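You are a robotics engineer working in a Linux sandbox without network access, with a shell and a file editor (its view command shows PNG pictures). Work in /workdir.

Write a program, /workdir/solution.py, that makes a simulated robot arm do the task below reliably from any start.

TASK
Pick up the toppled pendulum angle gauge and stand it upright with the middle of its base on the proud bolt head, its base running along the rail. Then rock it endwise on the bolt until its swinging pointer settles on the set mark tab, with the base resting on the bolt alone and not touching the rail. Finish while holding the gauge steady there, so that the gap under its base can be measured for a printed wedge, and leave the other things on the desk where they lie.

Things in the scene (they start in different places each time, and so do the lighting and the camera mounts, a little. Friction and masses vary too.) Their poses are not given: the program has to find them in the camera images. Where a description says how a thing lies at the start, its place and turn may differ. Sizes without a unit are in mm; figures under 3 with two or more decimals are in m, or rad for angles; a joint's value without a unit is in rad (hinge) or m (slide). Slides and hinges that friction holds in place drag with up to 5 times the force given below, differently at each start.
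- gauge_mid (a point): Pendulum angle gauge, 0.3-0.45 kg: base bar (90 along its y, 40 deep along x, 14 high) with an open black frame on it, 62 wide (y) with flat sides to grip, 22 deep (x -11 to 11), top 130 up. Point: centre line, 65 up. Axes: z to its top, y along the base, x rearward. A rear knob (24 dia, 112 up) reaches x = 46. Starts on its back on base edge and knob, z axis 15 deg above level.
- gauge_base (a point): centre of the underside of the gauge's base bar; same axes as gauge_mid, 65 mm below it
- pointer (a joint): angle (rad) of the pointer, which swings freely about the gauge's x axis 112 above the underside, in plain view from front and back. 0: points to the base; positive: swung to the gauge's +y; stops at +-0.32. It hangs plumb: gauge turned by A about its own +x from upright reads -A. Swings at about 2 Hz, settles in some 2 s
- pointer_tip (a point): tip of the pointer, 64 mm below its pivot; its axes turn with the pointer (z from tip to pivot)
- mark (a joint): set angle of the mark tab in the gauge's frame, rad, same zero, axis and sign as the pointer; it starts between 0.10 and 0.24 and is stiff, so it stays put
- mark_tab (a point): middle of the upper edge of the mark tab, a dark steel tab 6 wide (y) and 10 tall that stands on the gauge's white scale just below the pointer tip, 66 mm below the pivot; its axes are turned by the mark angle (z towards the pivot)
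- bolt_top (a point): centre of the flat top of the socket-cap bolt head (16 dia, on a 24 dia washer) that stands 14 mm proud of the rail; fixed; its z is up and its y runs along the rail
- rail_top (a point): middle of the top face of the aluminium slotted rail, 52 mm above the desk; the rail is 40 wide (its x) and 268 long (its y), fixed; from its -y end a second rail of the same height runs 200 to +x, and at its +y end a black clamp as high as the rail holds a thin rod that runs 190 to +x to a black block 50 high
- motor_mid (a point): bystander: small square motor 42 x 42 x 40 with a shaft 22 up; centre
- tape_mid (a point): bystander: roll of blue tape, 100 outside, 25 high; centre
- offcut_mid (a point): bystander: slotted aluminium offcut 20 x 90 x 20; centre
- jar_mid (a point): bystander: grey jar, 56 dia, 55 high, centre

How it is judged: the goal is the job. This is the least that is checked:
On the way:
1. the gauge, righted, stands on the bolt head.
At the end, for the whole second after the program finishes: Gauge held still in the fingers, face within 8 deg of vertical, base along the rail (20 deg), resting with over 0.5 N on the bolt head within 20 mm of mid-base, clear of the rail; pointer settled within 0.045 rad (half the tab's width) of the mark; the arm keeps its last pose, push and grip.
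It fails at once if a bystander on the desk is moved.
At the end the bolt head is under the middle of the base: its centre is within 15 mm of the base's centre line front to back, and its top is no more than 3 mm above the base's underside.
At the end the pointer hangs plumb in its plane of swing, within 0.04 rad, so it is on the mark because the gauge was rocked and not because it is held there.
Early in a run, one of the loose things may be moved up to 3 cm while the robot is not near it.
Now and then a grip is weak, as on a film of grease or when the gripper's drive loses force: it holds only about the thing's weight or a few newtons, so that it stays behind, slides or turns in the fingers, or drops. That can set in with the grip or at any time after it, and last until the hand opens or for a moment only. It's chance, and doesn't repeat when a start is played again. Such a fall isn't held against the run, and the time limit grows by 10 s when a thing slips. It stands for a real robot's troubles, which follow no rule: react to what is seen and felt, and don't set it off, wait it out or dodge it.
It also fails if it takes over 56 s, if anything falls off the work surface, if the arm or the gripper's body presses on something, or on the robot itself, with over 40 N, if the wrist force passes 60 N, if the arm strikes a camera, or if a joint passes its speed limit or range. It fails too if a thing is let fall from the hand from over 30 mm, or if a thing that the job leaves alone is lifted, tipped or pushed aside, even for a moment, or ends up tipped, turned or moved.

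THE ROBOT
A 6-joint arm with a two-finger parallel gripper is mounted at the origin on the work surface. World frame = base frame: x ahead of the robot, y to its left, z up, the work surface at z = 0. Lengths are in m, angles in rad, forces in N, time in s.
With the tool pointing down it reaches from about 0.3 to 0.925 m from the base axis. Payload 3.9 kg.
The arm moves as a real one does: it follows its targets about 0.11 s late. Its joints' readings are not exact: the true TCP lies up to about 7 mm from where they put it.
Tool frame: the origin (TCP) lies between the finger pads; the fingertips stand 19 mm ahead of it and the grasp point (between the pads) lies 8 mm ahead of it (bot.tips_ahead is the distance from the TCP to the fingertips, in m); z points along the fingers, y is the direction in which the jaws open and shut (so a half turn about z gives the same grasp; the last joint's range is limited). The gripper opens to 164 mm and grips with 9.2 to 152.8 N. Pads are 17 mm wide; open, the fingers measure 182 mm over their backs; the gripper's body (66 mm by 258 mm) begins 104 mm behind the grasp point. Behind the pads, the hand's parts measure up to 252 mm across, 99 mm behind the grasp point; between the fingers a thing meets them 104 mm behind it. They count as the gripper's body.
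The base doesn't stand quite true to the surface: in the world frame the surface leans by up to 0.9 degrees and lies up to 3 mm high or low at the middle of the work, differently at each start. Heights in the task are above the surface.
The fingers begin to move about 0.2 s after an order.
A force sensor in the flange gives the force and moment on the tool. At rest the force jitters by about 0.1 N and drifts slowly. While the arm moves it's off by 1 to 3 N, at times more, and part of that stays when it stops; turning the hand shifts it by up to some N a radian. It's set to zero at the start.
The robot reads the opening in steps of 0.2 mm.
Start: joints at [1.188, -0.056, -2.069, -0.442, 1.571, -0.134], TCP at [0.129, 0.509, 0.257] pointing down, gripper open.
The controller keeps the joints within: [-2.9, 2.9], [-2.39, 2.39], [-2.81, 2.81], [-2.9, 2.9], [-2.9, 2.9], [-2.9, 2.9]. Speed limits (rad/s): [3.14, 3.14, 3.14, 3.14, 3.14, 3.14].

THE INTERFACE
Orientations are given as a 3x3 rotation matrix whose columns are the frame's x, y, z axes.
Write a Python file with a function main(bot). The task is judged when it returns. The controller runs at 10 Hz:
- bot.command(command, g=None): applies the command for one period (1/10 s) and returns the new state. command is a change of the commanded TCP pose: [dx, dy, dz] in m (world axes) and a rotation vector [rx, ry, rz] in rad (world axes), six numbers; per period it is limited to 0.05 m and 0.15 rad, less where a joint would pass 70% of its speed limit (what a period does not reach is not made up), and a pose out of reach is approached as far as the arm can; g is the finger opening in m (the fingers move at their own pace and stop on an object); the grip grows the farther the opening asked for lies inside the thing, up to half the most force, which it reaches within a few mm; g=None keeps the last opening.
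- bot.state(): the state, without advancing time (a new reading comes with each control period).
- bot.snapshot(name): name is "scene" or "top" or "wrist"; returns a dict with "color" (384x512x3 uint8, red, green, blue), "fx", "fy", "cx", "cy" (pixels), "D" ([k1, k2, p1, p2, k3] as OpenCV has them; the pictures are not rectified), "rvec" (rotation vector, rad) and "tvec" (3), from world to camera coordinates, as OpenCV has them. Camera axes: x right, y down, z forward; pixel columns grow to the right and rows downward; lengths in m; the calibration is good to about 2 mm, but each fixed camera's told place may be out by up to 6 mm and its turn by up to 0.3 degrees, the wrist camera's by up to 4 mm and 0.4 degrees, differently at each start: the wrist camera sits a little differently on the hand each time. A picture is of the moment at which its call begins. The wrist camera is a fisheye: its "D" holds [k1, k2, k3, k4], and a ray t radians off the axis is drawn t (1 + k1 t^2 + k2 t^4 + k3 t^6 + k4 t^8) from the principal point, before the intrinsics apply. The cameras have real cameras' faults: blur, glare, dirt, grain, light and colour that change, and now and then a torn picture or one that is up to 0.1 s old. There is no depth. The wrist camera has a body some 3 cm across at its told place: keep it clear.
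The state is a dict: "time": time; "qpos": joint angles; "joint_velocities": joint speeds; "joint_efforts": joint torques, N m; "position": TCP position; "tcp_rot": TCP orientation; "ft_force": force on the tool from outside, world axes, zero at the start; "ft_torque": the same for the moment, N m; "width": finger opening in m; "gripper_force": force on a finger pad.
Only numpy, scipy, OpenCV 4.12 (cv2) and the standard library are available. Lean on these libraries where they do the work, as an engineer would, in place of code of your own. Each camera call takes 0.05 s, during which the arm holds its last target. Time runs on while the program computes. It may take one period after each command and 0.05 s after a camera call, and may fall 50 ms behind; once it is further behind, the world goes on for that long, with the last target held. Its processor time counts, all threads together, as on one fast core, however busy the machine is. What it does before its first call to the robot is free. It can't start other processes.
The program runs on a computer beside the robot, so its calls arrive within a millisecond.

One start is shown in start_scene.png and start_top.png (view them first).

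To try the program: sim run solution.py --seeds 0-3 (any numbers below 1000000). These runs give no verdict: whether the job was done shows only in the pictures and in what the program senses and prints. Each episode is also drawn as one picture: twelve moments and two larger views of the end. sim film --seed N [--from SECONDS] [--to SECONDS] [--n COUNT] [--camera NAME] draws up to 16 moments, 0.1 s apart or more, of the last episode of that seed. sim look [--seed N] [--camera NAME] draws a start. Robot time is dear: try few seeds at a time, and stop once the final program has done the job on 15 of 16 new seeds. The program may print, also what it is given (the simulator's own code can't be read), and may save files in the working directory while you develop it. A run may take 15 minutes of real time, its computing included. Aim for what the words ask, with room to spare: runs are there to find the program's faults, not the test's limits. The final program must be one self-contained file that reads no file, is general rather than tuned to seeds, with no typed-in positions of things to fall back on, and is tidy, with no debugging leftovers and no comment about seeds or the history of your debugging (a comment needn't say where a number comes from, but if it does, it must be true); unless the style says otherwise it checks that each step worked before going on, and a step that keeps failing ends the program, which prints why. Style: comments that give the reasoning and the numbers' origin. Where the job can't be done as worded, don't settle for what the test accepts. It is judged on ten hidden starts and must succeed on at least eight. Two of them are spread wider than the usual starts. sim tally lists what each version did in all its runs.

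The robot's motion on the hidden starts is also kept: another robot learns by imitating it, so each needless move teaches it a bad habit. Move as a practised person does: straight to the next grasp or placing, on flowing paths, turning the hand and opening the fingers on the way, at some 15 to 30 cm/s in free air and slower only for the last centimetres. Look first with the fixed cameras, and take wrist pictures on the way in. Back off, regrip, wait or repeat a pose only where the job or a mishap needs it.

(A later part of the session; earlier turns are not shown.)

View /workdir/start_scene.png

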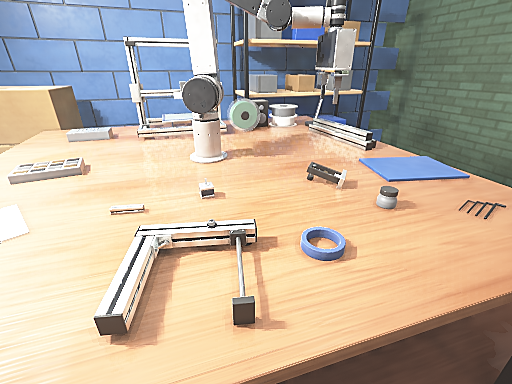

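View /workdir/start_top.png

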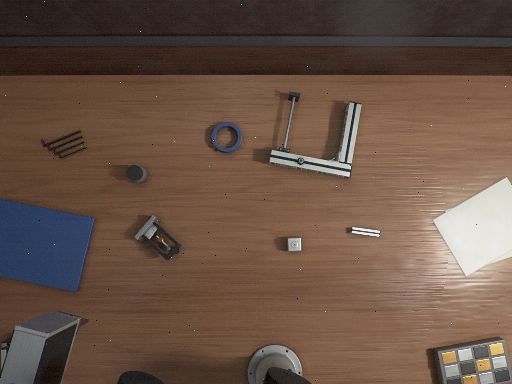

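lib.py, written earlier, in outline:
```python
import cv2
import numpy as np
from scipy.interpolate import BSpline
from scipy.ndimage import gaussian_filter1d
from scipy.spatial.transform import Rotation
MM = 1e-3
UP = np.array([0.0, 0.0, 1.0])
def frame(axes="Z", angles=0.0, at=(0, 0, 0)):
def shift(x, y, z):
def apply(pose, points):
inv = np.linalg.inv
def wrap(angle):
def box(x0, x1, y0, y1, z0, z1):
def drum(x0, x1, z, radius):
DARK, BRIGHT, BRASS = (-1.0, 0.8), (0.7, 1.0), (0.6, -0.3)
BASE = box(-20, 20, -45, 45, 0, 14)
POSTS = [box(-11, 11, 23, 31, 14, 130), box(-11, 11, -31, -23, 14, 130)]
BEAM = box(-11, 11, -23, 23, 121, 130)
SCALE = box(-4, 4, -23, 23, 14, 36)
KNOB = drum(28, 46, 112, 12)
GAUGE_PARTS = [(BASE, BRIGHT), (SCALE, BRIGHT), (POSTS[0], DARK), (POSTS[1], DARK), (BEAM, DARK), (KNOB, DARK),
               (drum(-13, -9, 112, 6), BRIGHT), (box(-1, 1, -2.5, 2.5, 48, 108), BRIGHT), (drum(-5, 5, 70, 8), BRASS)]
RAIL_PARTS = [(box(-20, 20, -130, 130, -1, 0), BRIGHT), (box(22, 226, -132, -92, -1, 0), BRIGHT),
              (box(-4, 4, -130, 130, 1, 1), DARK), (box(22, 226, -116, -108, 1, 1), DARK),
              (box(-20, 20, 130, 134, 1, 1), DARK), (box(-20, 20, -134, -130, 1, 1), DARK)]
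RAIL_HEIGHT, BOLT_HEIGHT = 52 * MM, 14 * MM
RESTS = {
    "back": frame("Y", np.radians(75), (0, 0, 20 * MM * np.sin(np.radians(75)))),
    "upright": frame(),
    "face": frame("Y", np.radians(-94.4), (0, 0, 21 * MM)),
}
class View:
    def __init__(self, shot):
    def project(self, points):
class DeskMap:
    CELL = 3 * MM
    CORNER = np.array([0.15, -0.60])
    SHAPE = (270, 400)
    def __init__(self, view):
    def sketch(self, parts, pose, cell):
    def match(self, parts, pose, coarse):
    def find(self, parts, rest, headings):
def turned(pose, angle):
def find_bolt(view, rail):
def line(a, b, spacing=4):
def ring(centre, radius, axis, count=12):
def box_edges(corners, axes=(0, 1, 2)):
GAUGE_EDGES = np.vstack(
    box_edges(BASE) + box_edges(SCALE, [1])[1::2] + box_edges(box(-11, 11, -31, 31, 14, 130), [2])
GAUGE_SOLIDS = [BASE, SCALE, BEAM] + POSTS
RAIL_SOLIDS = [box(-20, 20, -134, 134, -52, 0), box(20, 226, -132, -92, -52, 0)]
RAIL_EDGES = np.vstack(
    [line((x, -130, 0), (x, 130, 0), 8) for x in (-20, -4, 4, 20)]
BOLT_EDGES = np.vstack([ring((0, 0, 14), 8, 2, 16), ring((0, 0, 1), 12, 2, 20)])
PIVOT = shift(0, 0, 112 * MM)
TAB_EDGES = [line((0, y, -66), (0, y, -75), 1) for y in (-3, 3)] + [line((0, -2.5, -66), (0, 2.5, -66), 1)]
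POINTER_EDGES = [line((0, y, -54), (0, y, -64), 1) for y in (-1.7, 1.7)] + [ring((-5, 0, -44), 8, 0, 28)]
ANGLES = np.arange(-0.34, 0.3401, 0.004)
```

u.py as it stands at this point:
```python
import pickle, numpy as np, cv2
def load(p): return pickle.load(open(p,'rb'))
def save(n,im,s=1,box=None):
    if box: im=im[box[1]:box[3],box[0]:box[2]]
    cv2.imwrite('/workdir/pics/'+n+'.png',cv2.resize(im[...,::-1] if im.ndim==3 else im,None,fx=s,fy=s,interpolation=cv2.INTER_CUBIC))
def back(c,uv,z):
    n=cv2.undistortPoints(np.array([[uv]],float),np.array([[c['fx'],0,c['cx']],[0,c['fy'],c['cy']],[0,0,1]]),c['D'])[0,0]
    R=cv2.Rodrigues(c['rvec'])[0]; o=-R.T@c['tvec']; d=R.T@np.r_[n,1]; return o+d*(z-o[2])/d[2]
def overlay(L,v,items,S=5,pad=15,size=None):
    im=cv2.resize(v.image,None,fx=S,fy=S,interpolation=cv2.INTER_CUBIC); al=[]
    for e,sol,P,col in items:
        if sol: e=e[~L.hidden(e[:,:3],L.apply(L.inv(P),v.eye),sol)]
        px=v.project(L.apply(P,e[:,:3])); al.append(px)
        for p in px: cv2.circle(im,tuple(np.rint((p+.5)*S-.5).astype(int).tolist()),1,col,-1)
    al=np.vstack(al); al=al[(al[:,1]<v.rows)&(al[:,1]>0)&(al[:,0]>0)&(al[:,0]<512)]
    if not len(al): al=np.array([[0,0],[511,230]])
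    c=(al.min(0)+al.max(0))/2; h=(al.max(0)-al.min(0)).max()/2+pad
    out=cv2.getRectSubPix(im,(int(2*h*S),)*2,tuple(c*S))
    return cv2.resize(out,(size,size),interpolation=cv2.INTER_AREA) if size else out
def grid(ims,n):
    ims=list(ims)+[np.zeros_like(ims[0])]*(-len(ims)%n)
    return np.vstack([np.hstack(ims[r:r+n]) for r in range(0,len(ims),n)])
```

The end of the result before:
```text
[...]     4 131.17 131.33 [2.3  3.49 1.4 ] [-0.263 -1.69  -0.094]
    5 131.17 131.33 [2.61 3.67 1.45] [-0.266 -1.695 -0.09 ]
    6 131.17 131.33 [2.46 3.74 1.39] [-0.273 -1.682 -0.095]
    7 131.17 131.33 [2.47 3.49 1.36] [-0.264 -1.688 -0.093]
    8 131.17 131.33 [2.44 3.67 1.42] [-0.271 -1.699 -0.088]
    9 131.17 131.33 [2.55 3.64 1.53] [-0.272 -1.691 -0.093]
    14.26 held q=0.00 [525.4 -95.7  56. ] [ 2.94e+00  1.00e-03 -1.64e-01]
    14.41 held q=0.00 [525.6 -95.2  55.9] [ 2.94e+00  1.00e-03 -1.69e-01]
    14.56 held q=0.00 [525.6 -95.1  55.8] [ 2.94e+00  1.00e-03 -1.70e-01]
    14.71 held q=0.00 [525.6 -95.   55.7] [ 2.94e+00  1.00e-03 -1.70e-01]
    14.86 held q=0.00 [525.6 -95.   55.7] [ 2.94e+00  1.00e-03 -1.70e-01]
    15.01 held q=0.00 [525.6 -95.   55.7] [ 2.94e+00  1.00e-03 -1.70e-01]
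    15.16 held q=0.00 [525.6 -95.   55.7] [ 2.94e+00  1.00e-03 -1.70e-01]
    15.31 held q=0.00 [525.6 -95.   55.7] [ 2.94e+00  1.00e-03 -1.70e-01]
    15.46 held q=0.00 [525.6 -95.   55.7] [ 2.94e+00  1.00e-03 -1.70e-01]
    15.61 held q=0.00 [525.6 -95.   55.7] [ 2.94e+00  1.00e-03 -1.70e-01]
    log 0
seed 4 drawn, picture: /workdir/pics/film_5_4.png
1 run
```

```bash
cd /workdir; cat > show.py <<'E'
import sys, lib as L; from lib import *; from u import *
D=load('d/r%s.pkl'%sys.argv[1]); sel=eval(sys.argv[2]) if len(sys.argv)>2 else slice(None); ims=[]
for kind,q,P,i,a in D['notes'][sel]:
    v=Edges(D['shots'][i][1])
    it=(RAIL_EDGES,RAIL_SOLIDS) if kind=='rail' else (GAUGE_EDGES,GAUGE_SOLIDS)
    im=overlay(L,v,[it+(P,(0,255,0))],S=3,size=400); cv2.putText(im,'%s %d %.2f'%(kind,i,q),(3,15),0,.5,(255,0,255),2); ims.append(im)
save('m',grid(ims,4))
E
python3 show.py 0 'slice(0,16)'; python3 -c "
from u import *
np.set_printoptions(precision=3,suppress=True,linewidth=200)
for s in load('d/r0.pkl')['states'][25:70]: print(round(s['time'],2),s['position'],s['ft_force'].round(1),s['ft_torque'].round(2),round(s['width'],4),round(s['gripper_force'],1))"
```

View /workdir/pics/m.png

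```text
3.01 [0.573 0.173 0.11 ] [ 1.4 -0.7 -1. ] [-1.17 -0.42 -0.01] 0.0861 0.0
3.16 [0.575 0.181 0.09 ] [ 2.3 -2.4  0.6] [-1.19 -0.48 -0.02] 0.0861 0.0
3.26 [0.574 0.187 0.079] [ 2.4 -1.4 -1.7] [-1.18 -0.45 -0.02] 0.0861 0.0
3.41 [0.571 0.193 0.068] [ 2.6 -1.9  0.1] [-1.17 -0.47 -0.01] 0.0861 0.0
3.51 [0.57  0.197 0.06 ] [ 1.6 -1.2 -0.1] [-1.16 -0.46 -0.02] 0.0861 0.0
3.61 [0.568 0.201 0.053] [ 2.  -0.3 -0.9] [-1.17 -0.46 -0.  ] 0.0861 0.0
3.71 [0.567 0.205 0.047] [ 1.5 -1.1 -0.7] [-1.18 -0.45 -0.01] 0.0861 0.0
3.81 [0.566 0.208 0.042] [ 1.4 -1.5 -1. ] [-1.17 -0.44 -0.01] 0.0861 0.0
3.91 [0.565 0.209 0.038] [ 1.4 -1.  -2. ] [-1.16 -0.45  0.  ] 0.0861 0.0
4.01 [0.565 0.21  0.037] [ 1.5 -1.3 -1.2] [-1.16 -0.44 -0.01] 0.0861 0.0
4.11 [0.565 0.21  0.037] [ 1.6 -1.4 -0.9] [-1.17 -0.46 -0.01] 0.0861 0.0
4.21 [0.565 0.21  0.037] [ 1.7 -1.3 -0.8] [-1.17 -0.44 -0.02] 0.0768 0.0
4.31 [0.565 0.21  0.037] [-2.1 -3.1  1.6] [-1.56  0.58  0.64] 0.0626 2.5
4.41 [0.565 0.21  0.037] [ 2.1 -1.3 -0.9] [-1.18 -0.55 -0.08] 0.0616 76.4
4.51 [0.565 0.21  0.037] [ 2.4 -1.2 -3.1] [-1.4  -0.55 -0.06] 0.0614 76.4
4.61 [0.563 0.21  0.04 ] [ 1.8 -0.8 -3.5] [-1.3  -0.47 -0.03] 0.062 11.4
4.71 [0.563 0.21  0.048] [ 2.1 -0.9 -4.1] [-1.31 -0.49 -0.05] 0.062 10.9
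4.81 [0.563 0.21  0.064] [ 1.7 -1.7 -3.7] [-1.32 -0.47 -0.  ] 0.0612 10.6
4.96 [0.564 0.21  0.092] [ 0.9 -1.4 -4.9] [-1.36 -0.48 -0.  ] 0.0459 0.0
5.06 [0.564 0.21  0.116] [ 1.6  0.3 -3.2] [-1.19 -0.48 -0.02] 0.045 0.0
5.16 [0.564 0.206 0.143] [3.9 1.  0.2] [-0.87 -0.56 -0.1 ] 0.045 0.0
5.26 [0.564 0.193 0.16 ] [ 2.6 -1.4  0.9] [-0.95 -0.27 -0.  ] 0.045 0.0
5.36 [0.562 0.178 0.17 ] [-0.2  0.3 -0.4] [-0.84 -0.08  0.02] 0.045 0.0
5.46 [0.56  0.161 0.177] [ 0.  -1.1 -0.6] [-0.74  0.01  0.01] 0.045 0.0
5.56 [0.558 0.146 0.183] [ 0.7  0.4 -0.6] [-0.56  0.06  0.02] 0.045 0.0
5.66 [0.557 0.13  0.188] [0.1 1.4 0.7] [-0.37  0.09  0.02] 0.045 0.0
5.76 [0.555 0.115 0.191] [0.4 0.5 0.3] [-0.22  0.15  0.02] 0.045 0.0
5.86 [0.553 0.099 0.194] [-0.6  0.4 -0.1] [-0.05  0.07  0.01] 0.045 0.0
6.01 [0.552 0.082 0.198] [-0.5  1.3 -0.4] [0.21 0.03 0.03] 0.045 0.0
6.11 [0.55  0.069 0.201] [-0.6  2.3 -0.1] [ 0.28 -0.08 -0.01] 0.045 0.0
6.21 [0.549 0.054 0.204] [0.4 3.1 0.5] [ 0.35 -0.22 -0.01] 0.045 0.0
6.31 [0.548 0.038 0.207] [-0.4  2.   0.1] [ 0.43 -0.37 -0.03] 0.045 0.0
6.41 [0.546 0.023 0.209] [1.5 3.1 0.3] [ 0.5  -0.53 -0.02] 0.045 0.0
6.51 [0.545 0.007 0.211] [ 0.6  3.9 -0.2] [ 0.52 -0.71 -0.04] 0.045 0.0
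6.66 [ 0.543 -0.01   0.214] [-0.3  5.   1.3] [ 0.67 -0.86 -0.12] 0.045 0.0
6.76 [ 0.542 -0.024  0.216] [0.6 5.  0.1] [ 0.49 -1.07 -0.08] 0.045 0.0
6.86 [ 0.54  -0.039  0.217] [1.  4.4 0.8] [ 0.35 -1.26 -0.08] 0.045 0.0
6.96 [ 0.539 -0.055  0.218] [2.8 3.7 1.7] [ 0.22 -1.42 -0.09] 0.045 0.0
7.11 [ 0.537 -0.073  0.217] [2.  7.2 1.4] [ 0.32 -1.53 -0.29] 0.045 0.0
7.21 [ 0.534 -0.086  0.215] [2.  2.2 1.8] [-0.2  -1.57 -0.02] 0.045 0.0
7.31 [ 0.533 -0.097  0.209] [ 3.5 -0.2  1.7] [-0.54 -1.66  0.15] 0.045 0.0
7.46 [ 0.533 -0.099  0.198] [2.6 2.6 3.1] [-0.33 -1.59 -0.01] 0.045 0.0
7.56 [ 0.532 -0.096  0.189] [2.4 4.3 1.5] [-0.23 -1.7  -0.15] 0.045 0.0
7.66 [ 0.532 -0.096  0.181] [2.6 4.2 1.2] [-0.27 -1.72 -0.1 ] 0.045 0.0
7.81 [ 0.532 -0.096  0.173] [3.2 3.2 1.9] [-0.26 -1.64 -0.09] 0.045 0.0
```

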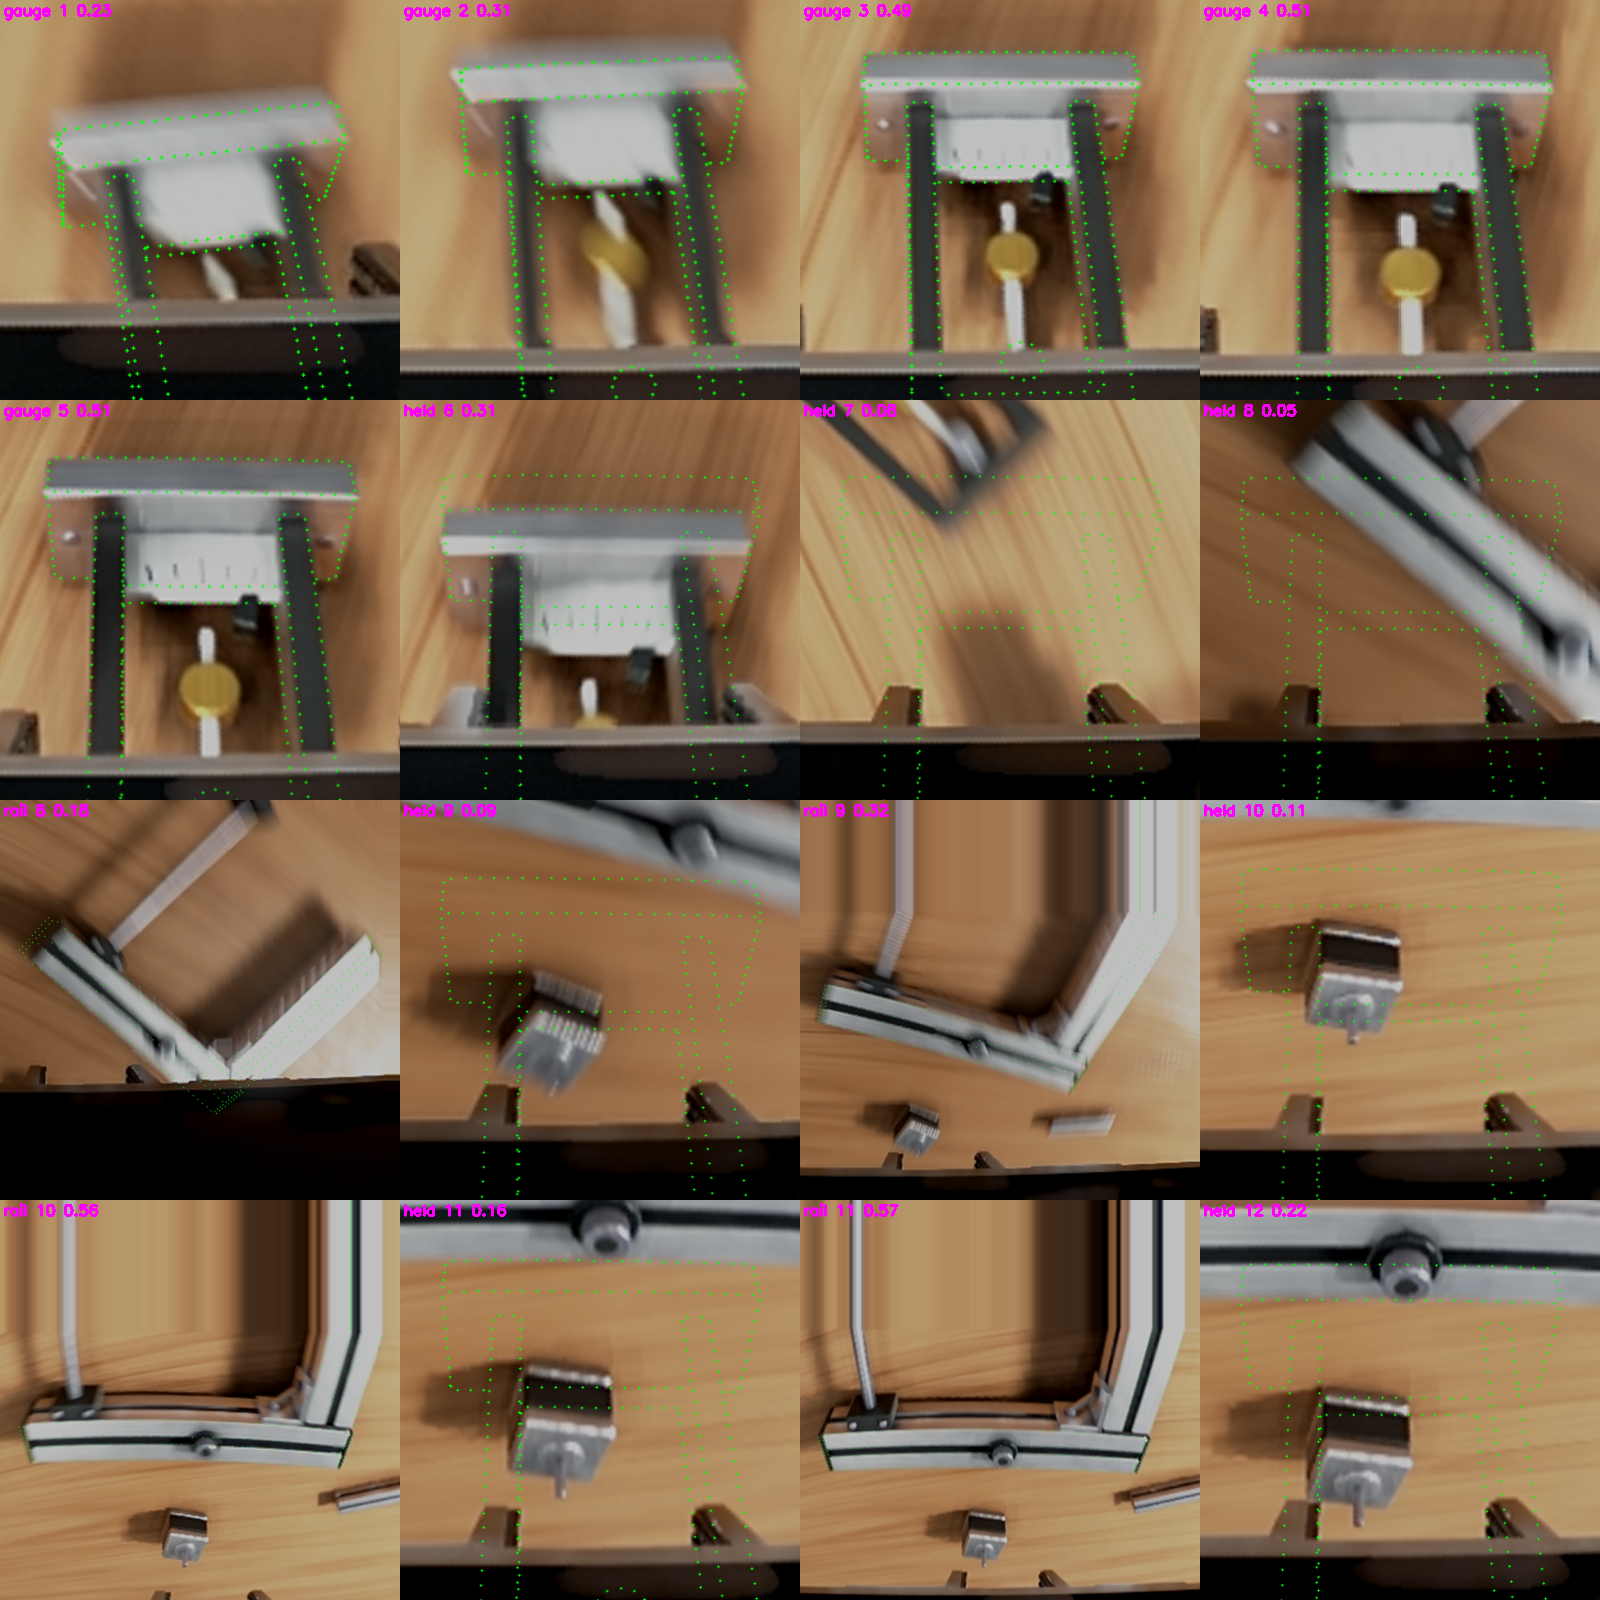

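```bash
cd /workdir; sim run dev.py --seeds 5;  python3 show.py 1 'slice(0,20)'
```

View /workdir/pics/m.png

```text
seed 5: ran (15.34 s, 0.19 s of it while the program computed)
  peaks (forces smoothed over 0.04 s; joint_speed as a share of its limit): {'wrist_N': 10.2, 'joint_speed': 0.51}
  printed:
    0.0 True [ 0.70710678  0.         -0.70710678] [-1.0000000e+00 -1.2246468e-16]
     2.54 gauge q=0.28 [577.6 171.5  18.1] [ 1.393  1.315 -0.006]
     2.89 gauge q=0.32 [577.2 171.1  15.2] [ 1.418e+00  1.313e+00 -1.000e-03]
     3.14 gauge q=0.52 [576.5 170.8  14.2] [ 1.399  1.31  -0.005]
     3.39 gauge q=0.48 [576.3 170.2  13. ] [1.414 1.315 0.011]
     3.64 gauge q=0.55 [576.4 169.8  12.4] [1.419 1.319 0.013]
     5.19 held q=0.56 [574.8 170.4  42.2] [1.435 1.333 0.022]
     6.64 held q=0.57 [573.5 -68.3 135.4] [2.355 0.57  0.01 ]
     7.09 held q=0.57 [ 547.2 -157.2  136.5] [2.709 0.231 0.004]
     7.09 rail q=0.41 [ 519.3 -237.6   50.9] [-0.103 -0.    -0.   ]
     7.44 held q=0.59 [ 530.2 -216.3  136.3] [2.928e+00 1.010e-01 2.000e-03]
     7.44 rail q=0.43 [ 517.2 -241.1   46. ] [-0.101  0.    -0.002]
     7.69 held q=0.58 [ 519.4 -246.2  126.9] [3.019 0.025 0.005]
     7.69 rail q=0.52 [ 515.  -239.4   41.8] [-0.101 -0.    -0.002]
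     8.04 held q=0.57 [ 514.1 -251.2   95.5] [ 3.041e+00 -3.000e-03  1.000e-03]
     8.04 rail q=0.52 [ 513.8 -240.    39.8] [-0.1    0.005 -0.003]
     8.39 held q=0.54 [ 512.2 -251.5   74.1] [ 3.041 -0.015  0.   ]
     8.39 rail q=0.60 [ 513.8 -240.2   40. ] [-0.102  0.008  0.001]
    0 142.06 142.92 [ 4.92 -1.53 -6.06] [-0.325 -2.662 -0.144]
    1 141.56 142.66 [ 5.11 -1.57 -5.76] [-0.324 -2.658 -0.154]
    2 141.06 142.08 [ 5.1  -1.42 -5.54] [-0.321 -2.653 -0.153]
    3 140.56 141.42 [ 5.26 -1.38 -5.72] [-0.32  -2.658 -0.152]
    4 140.06 140.82 [ 5.07 -1.41 -5.77] [-0.307 -2.671 -0.158]
    5 139.56 140.26 [ 5.08 -1.76 -5.97] [-0.328 -2.682 -0.144]
    6 139.06 139.72 [ 5.2  -1.57 -5.74] [-0.322 -2.658 -0.16 ]
    7 138.56 139.21 [ 5.43 -1.54 -5.93] [-0.324 -2.679 -0.162]
    8 138.06 138.7 [ 5.04 -1.28 -5.96] [-0.316 -2.676 -0.165]
    9 137.56 138.2 [ 5.23 -1.46 -6.19] [-0.33  -2.689 -0.165]
    10 137.06 137.7 [ 5.22 -1.41 -6.  ] [-0.326 -2.688 -0.163]
    11 136.56 137.2 [ 5.53 -1.34 -6.41] [-0.341 -2.706 -0.18 ]
    12 136.06 136.69 [ 5.22 -1.42 -6.33] [-0.337 -2.702 -0.175]
    13 135.56 136.19 [ 5.43 -1.46 -6.  ] [-0.328 -2.693 -0.152]
    14 135.06 135.7 [ 5.26 -1.18 -6.16] [-0.331 -2.701 -0.16 ]
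    15 134.56 135.2 [ 5.33 -1.07 -6.14] [-0.334 -2.702 -0.17 ]
    16 134.06 134.7 [ 5.14 -1.21 -6.38] [-0.333 -2.692 -0.15 ]
    17 133.56 134.2 [ 5.28 -1.31 -6.18] [-0.342 -2.689 -0.147]
    18 133.06 133.7 [ 5.21 -1.29 -5.51] [-0.301 -2.58  -0.159]
    19 132.56 133.59 [ 4.68 -0.21  2.58] [ 0.216 -0.939 -0.404]
    0 132.56 133.54 [4.16 0.96 7.98] [ 0.537  0.096 -0.55 ]
    1 132.56 133.54 [4.14 0.65 8.09] [ 0.464  0.171 -0.492]
    2 132.56 133.54 [4.21 0.76 7.97] [ 0.487  0.202 -0.505]
    3 132.56 133.53 [4.07 0.59 8.08] [ 0.483  0.19  -0.518]
    4 132.56 133.53 [4.15 0.69 8.06] [ 0.485  0.207 -0.511]
    5 132.56 133.54 [3.91 0.56 8.05] [ 0.473  0.197 -0.51 ]
    6 132.56 133.54 [3.96 0.72 8.25] [ 0.486  0.204 -0.513]
    7 132.56 133.54 [4.1  0.75 7.97] [ 0.481  0.197 -0.507]
    8 132.56 133.54 [4.23 0.72 8.14] [ 0.474  0.195 -0.504]
    9 132.56 133.54 [3.96 0.67 8.06] [ 0.489  0.213 -0.518]
    12.64 held q=0.00 [ 512.3 -252.7   57. ] [ 3.039  0.    -0.164]
    12.79 held q=0.00 [ 512.7 -252.2   57.1] [ 3.039e+00  1.000e-03 -1.700e-01]
    12.94 held q=0.00 [ 512.7 -252.2   57.2] [ 3.039e+00  1.000e-03 -1.700e-01]
    13.09 held q=0.00 [ 512.7 -252.2   57.2] [ 3.04e+00  1.00e-03 -1.70e-01]
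    13.24 held q=0.00 [ 512.7 -252.2   57.1] [ 3.04e+00  1.00e-03 -1.70e-01]
    13.39 held q=0.00 [ 512.7 -252.2   57.1] [ 3.04e+00  1.00e-03 -1.70e-01]
    13.54 held q=0.00 [ 512.7 -252.2   57.1] [ 3.04e+00  1.00e-03 -1.70e-01]
    13.69 held q=0.00 [ 512.7 -252.1   57.1] [ 3.04e+00  1.00e-03 -1.70e-01]
    13.84 held q=0.00 [ 512.8 -252.    57.1] [ 3.04e+00  1.00e-03 -1.70e-01]
    13.99 held q=0.00 [ 512.8 -252.    57.1] [ 3.04e+00  1.00e-03 -1.70e-01]
    log 1
seed 5 drawn, picture: /workdir/pics/film_6_5.png
1 run
```

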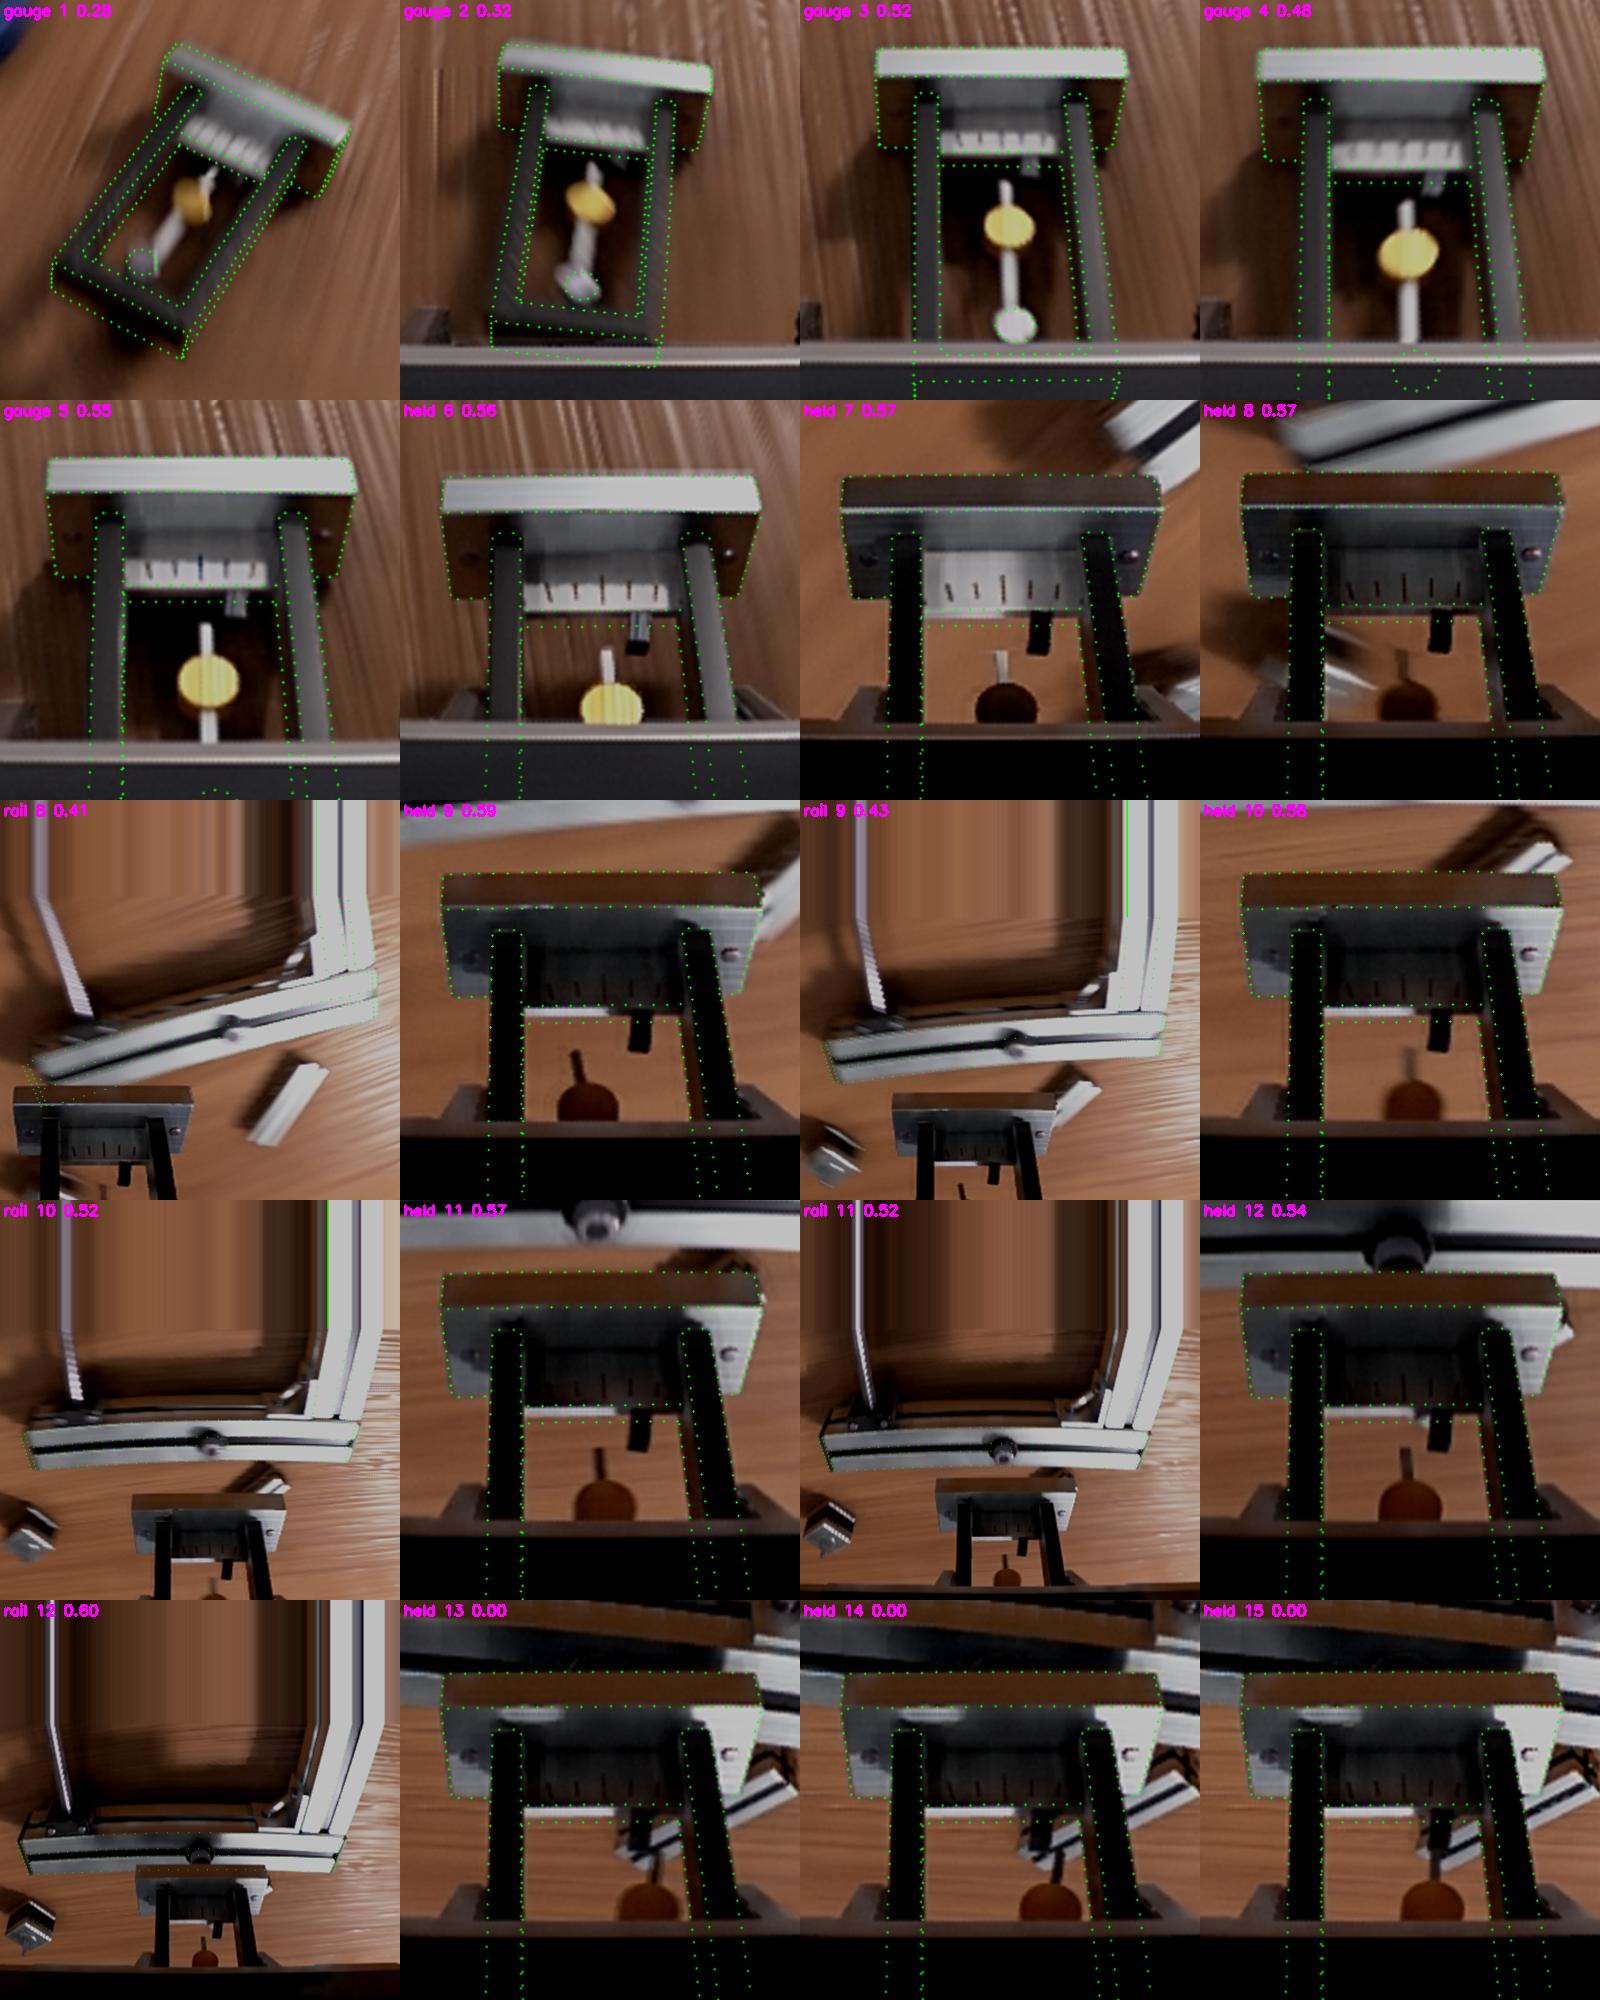

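```bash
cd /workdir; cat > t3.py <<'E'
import lib as L; from lib import *; from u import *
ims=[]
for r,ks in ((0,[4]),(1,[4,5,8,12,16,-1])):
  D=load('d/r%d.pkl'%r)
  for k in ks:
    kind,q,P,i,a=D['notes'][k]
    if kind=='rail': kind,q,P,i,a=D['notes'][k-1]
    v=Edges(D['shots'][i][1])
    Y,Z=np.meshgrid(np.arange(30,-30,-.125),np.arange(20,85,.125))
    px=v.project(apply(P,np.dstack([0*Y,Y,Z])*MM)).astype(np.float32)
    im=cv2.remap(v.image,px,None,cv2.INTER_CUBIC); im=(255*(im/255)**.6).astype(np.uint8)
    for z in range(25,85,5):
        for y in range(-25,26,5): cv2.circle(im,((30-y)*8,(z-20)*8),2 if y==0 or z==50 else 1,(0,255,0),-1)
    ims.append(im)
    print(r,k,[ANGLES[v.sweep(g,P).mean(1).argmax()].round(3) for g in (TAB_EDGES,POINTER_EDGES)])
save('m',grid(ims,4))
E
python3 t3.py
```

View /workdir/pics/m.png

```text
0 4 [np.float64(0.264), np.float64(0.012)]
1 4 [np.float64(0.132), np.float64(0.008)]
1 5 [np.float64(-0.188), np.float64(0.008)]
1 8 [np.float64(0.14), np.float64(-0.028)]
1 12 [np.float64(0.14), np.float64(0.008)]
1 16 [np.float64(0.14), np.float64(-0.004)]
1 -1 [np.float64(0.14), np.float64(0.152)]
```

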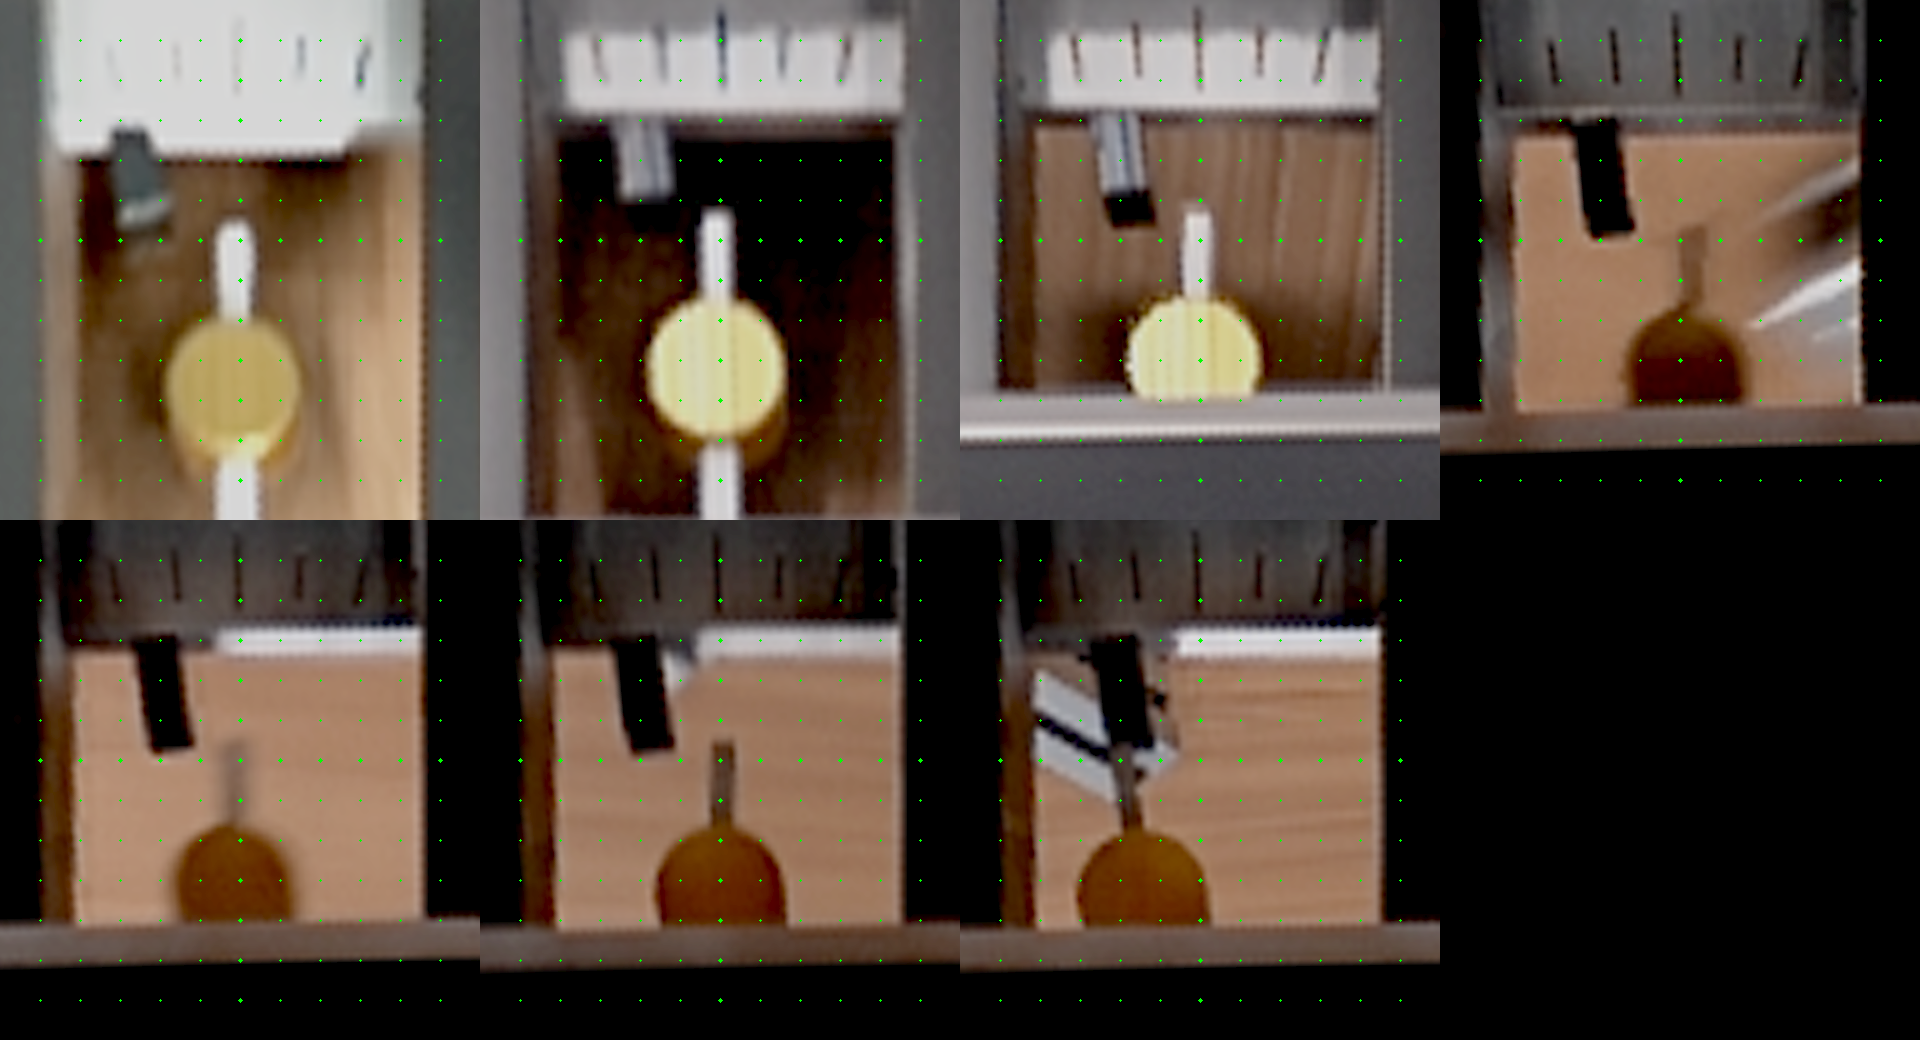

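```bash
cd /workdir; cat > t4.py <<'E'
import lib as L; from lib import *; from u import *
D=load('d/r1.pkl'); D0=load('d/r0.pkl'); out=[]
acc=0
for c in (D['shots'][0][1],D0['shots'][0][1],load('d/g0.pkl')['top'],load('d/g1.pkl')['top']):
    v=View(c); P=DeskMap(v).find(RAIL_PARTS,shift(0,0,RAIL_HEIGHT),48)[1]
    q,P=Edges(c).fit(RAIL_EDGES,RAIL_SOLIDS,P,P,[.01,.01,.001,.002,.002,.03],[0,0,0,0,0,0]); print(q)
    Y,X=np.meshgrid(np.arange(150,-150,-.333),np.arange(260,-40,-.333))
    acc=acc+cv2.remap(v.image,v.project(apply(P,np.dstack([X,Y,0*X])*MM)).astype(np.float32),None,cv2.INTER_CUBIC)/4
def marks(im):
    for x in range(-40,260,10):
        for y in range(-140,150,10): cv2.circle(im,((150-y)*3,(260-x)*3),2 if x%50==0 and y%50==0 else 1,(0,255,0),-1)
    return im
log,p=load('d/ex1.pkl'); c=load('d/g0.pkl')['top']; P=DeskMap(View(c)).find(RAIL_PARTS,shift(0,0,RAIL_HEIGHT),48)[1]
v=Edges(p[8]['wrist']); q,P=v.fit(RAIL_EDGES,RAIL_SOLIDS,P,P,[.015,.015,.005,.01,.01,.03],[.02,.02,0,0,0,0]); print(q)
b=cv2.remap(v.image,v.project(apply(P,np.dstack([X,Y,0*X])*MM)).astype(np.float32),None,cv2.INTER_CUBIC)
save('m',np.hstack([marks(acc.astype(np.uint8)),marks(b)]))
E
python3 t4.py
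```

View /workdir/pics/m.png

```text
0.5901774562608558
0.5946538298815789
0.6067315226846124
0.5986028704774502
0.25572117414286827
```

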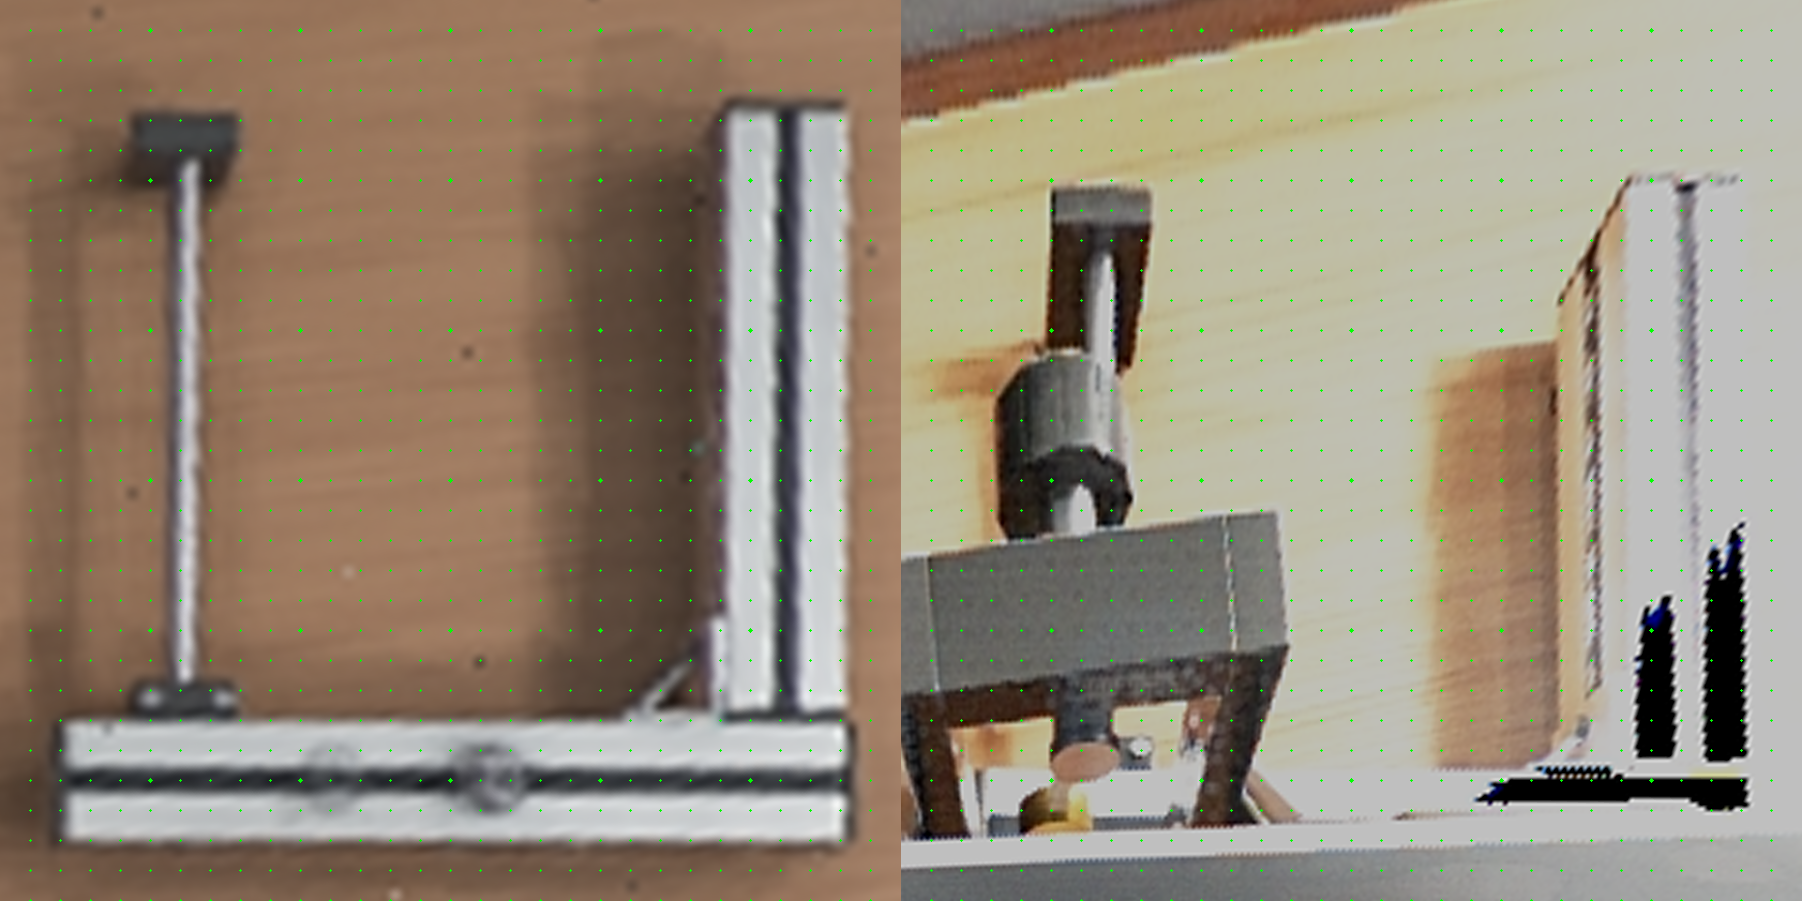

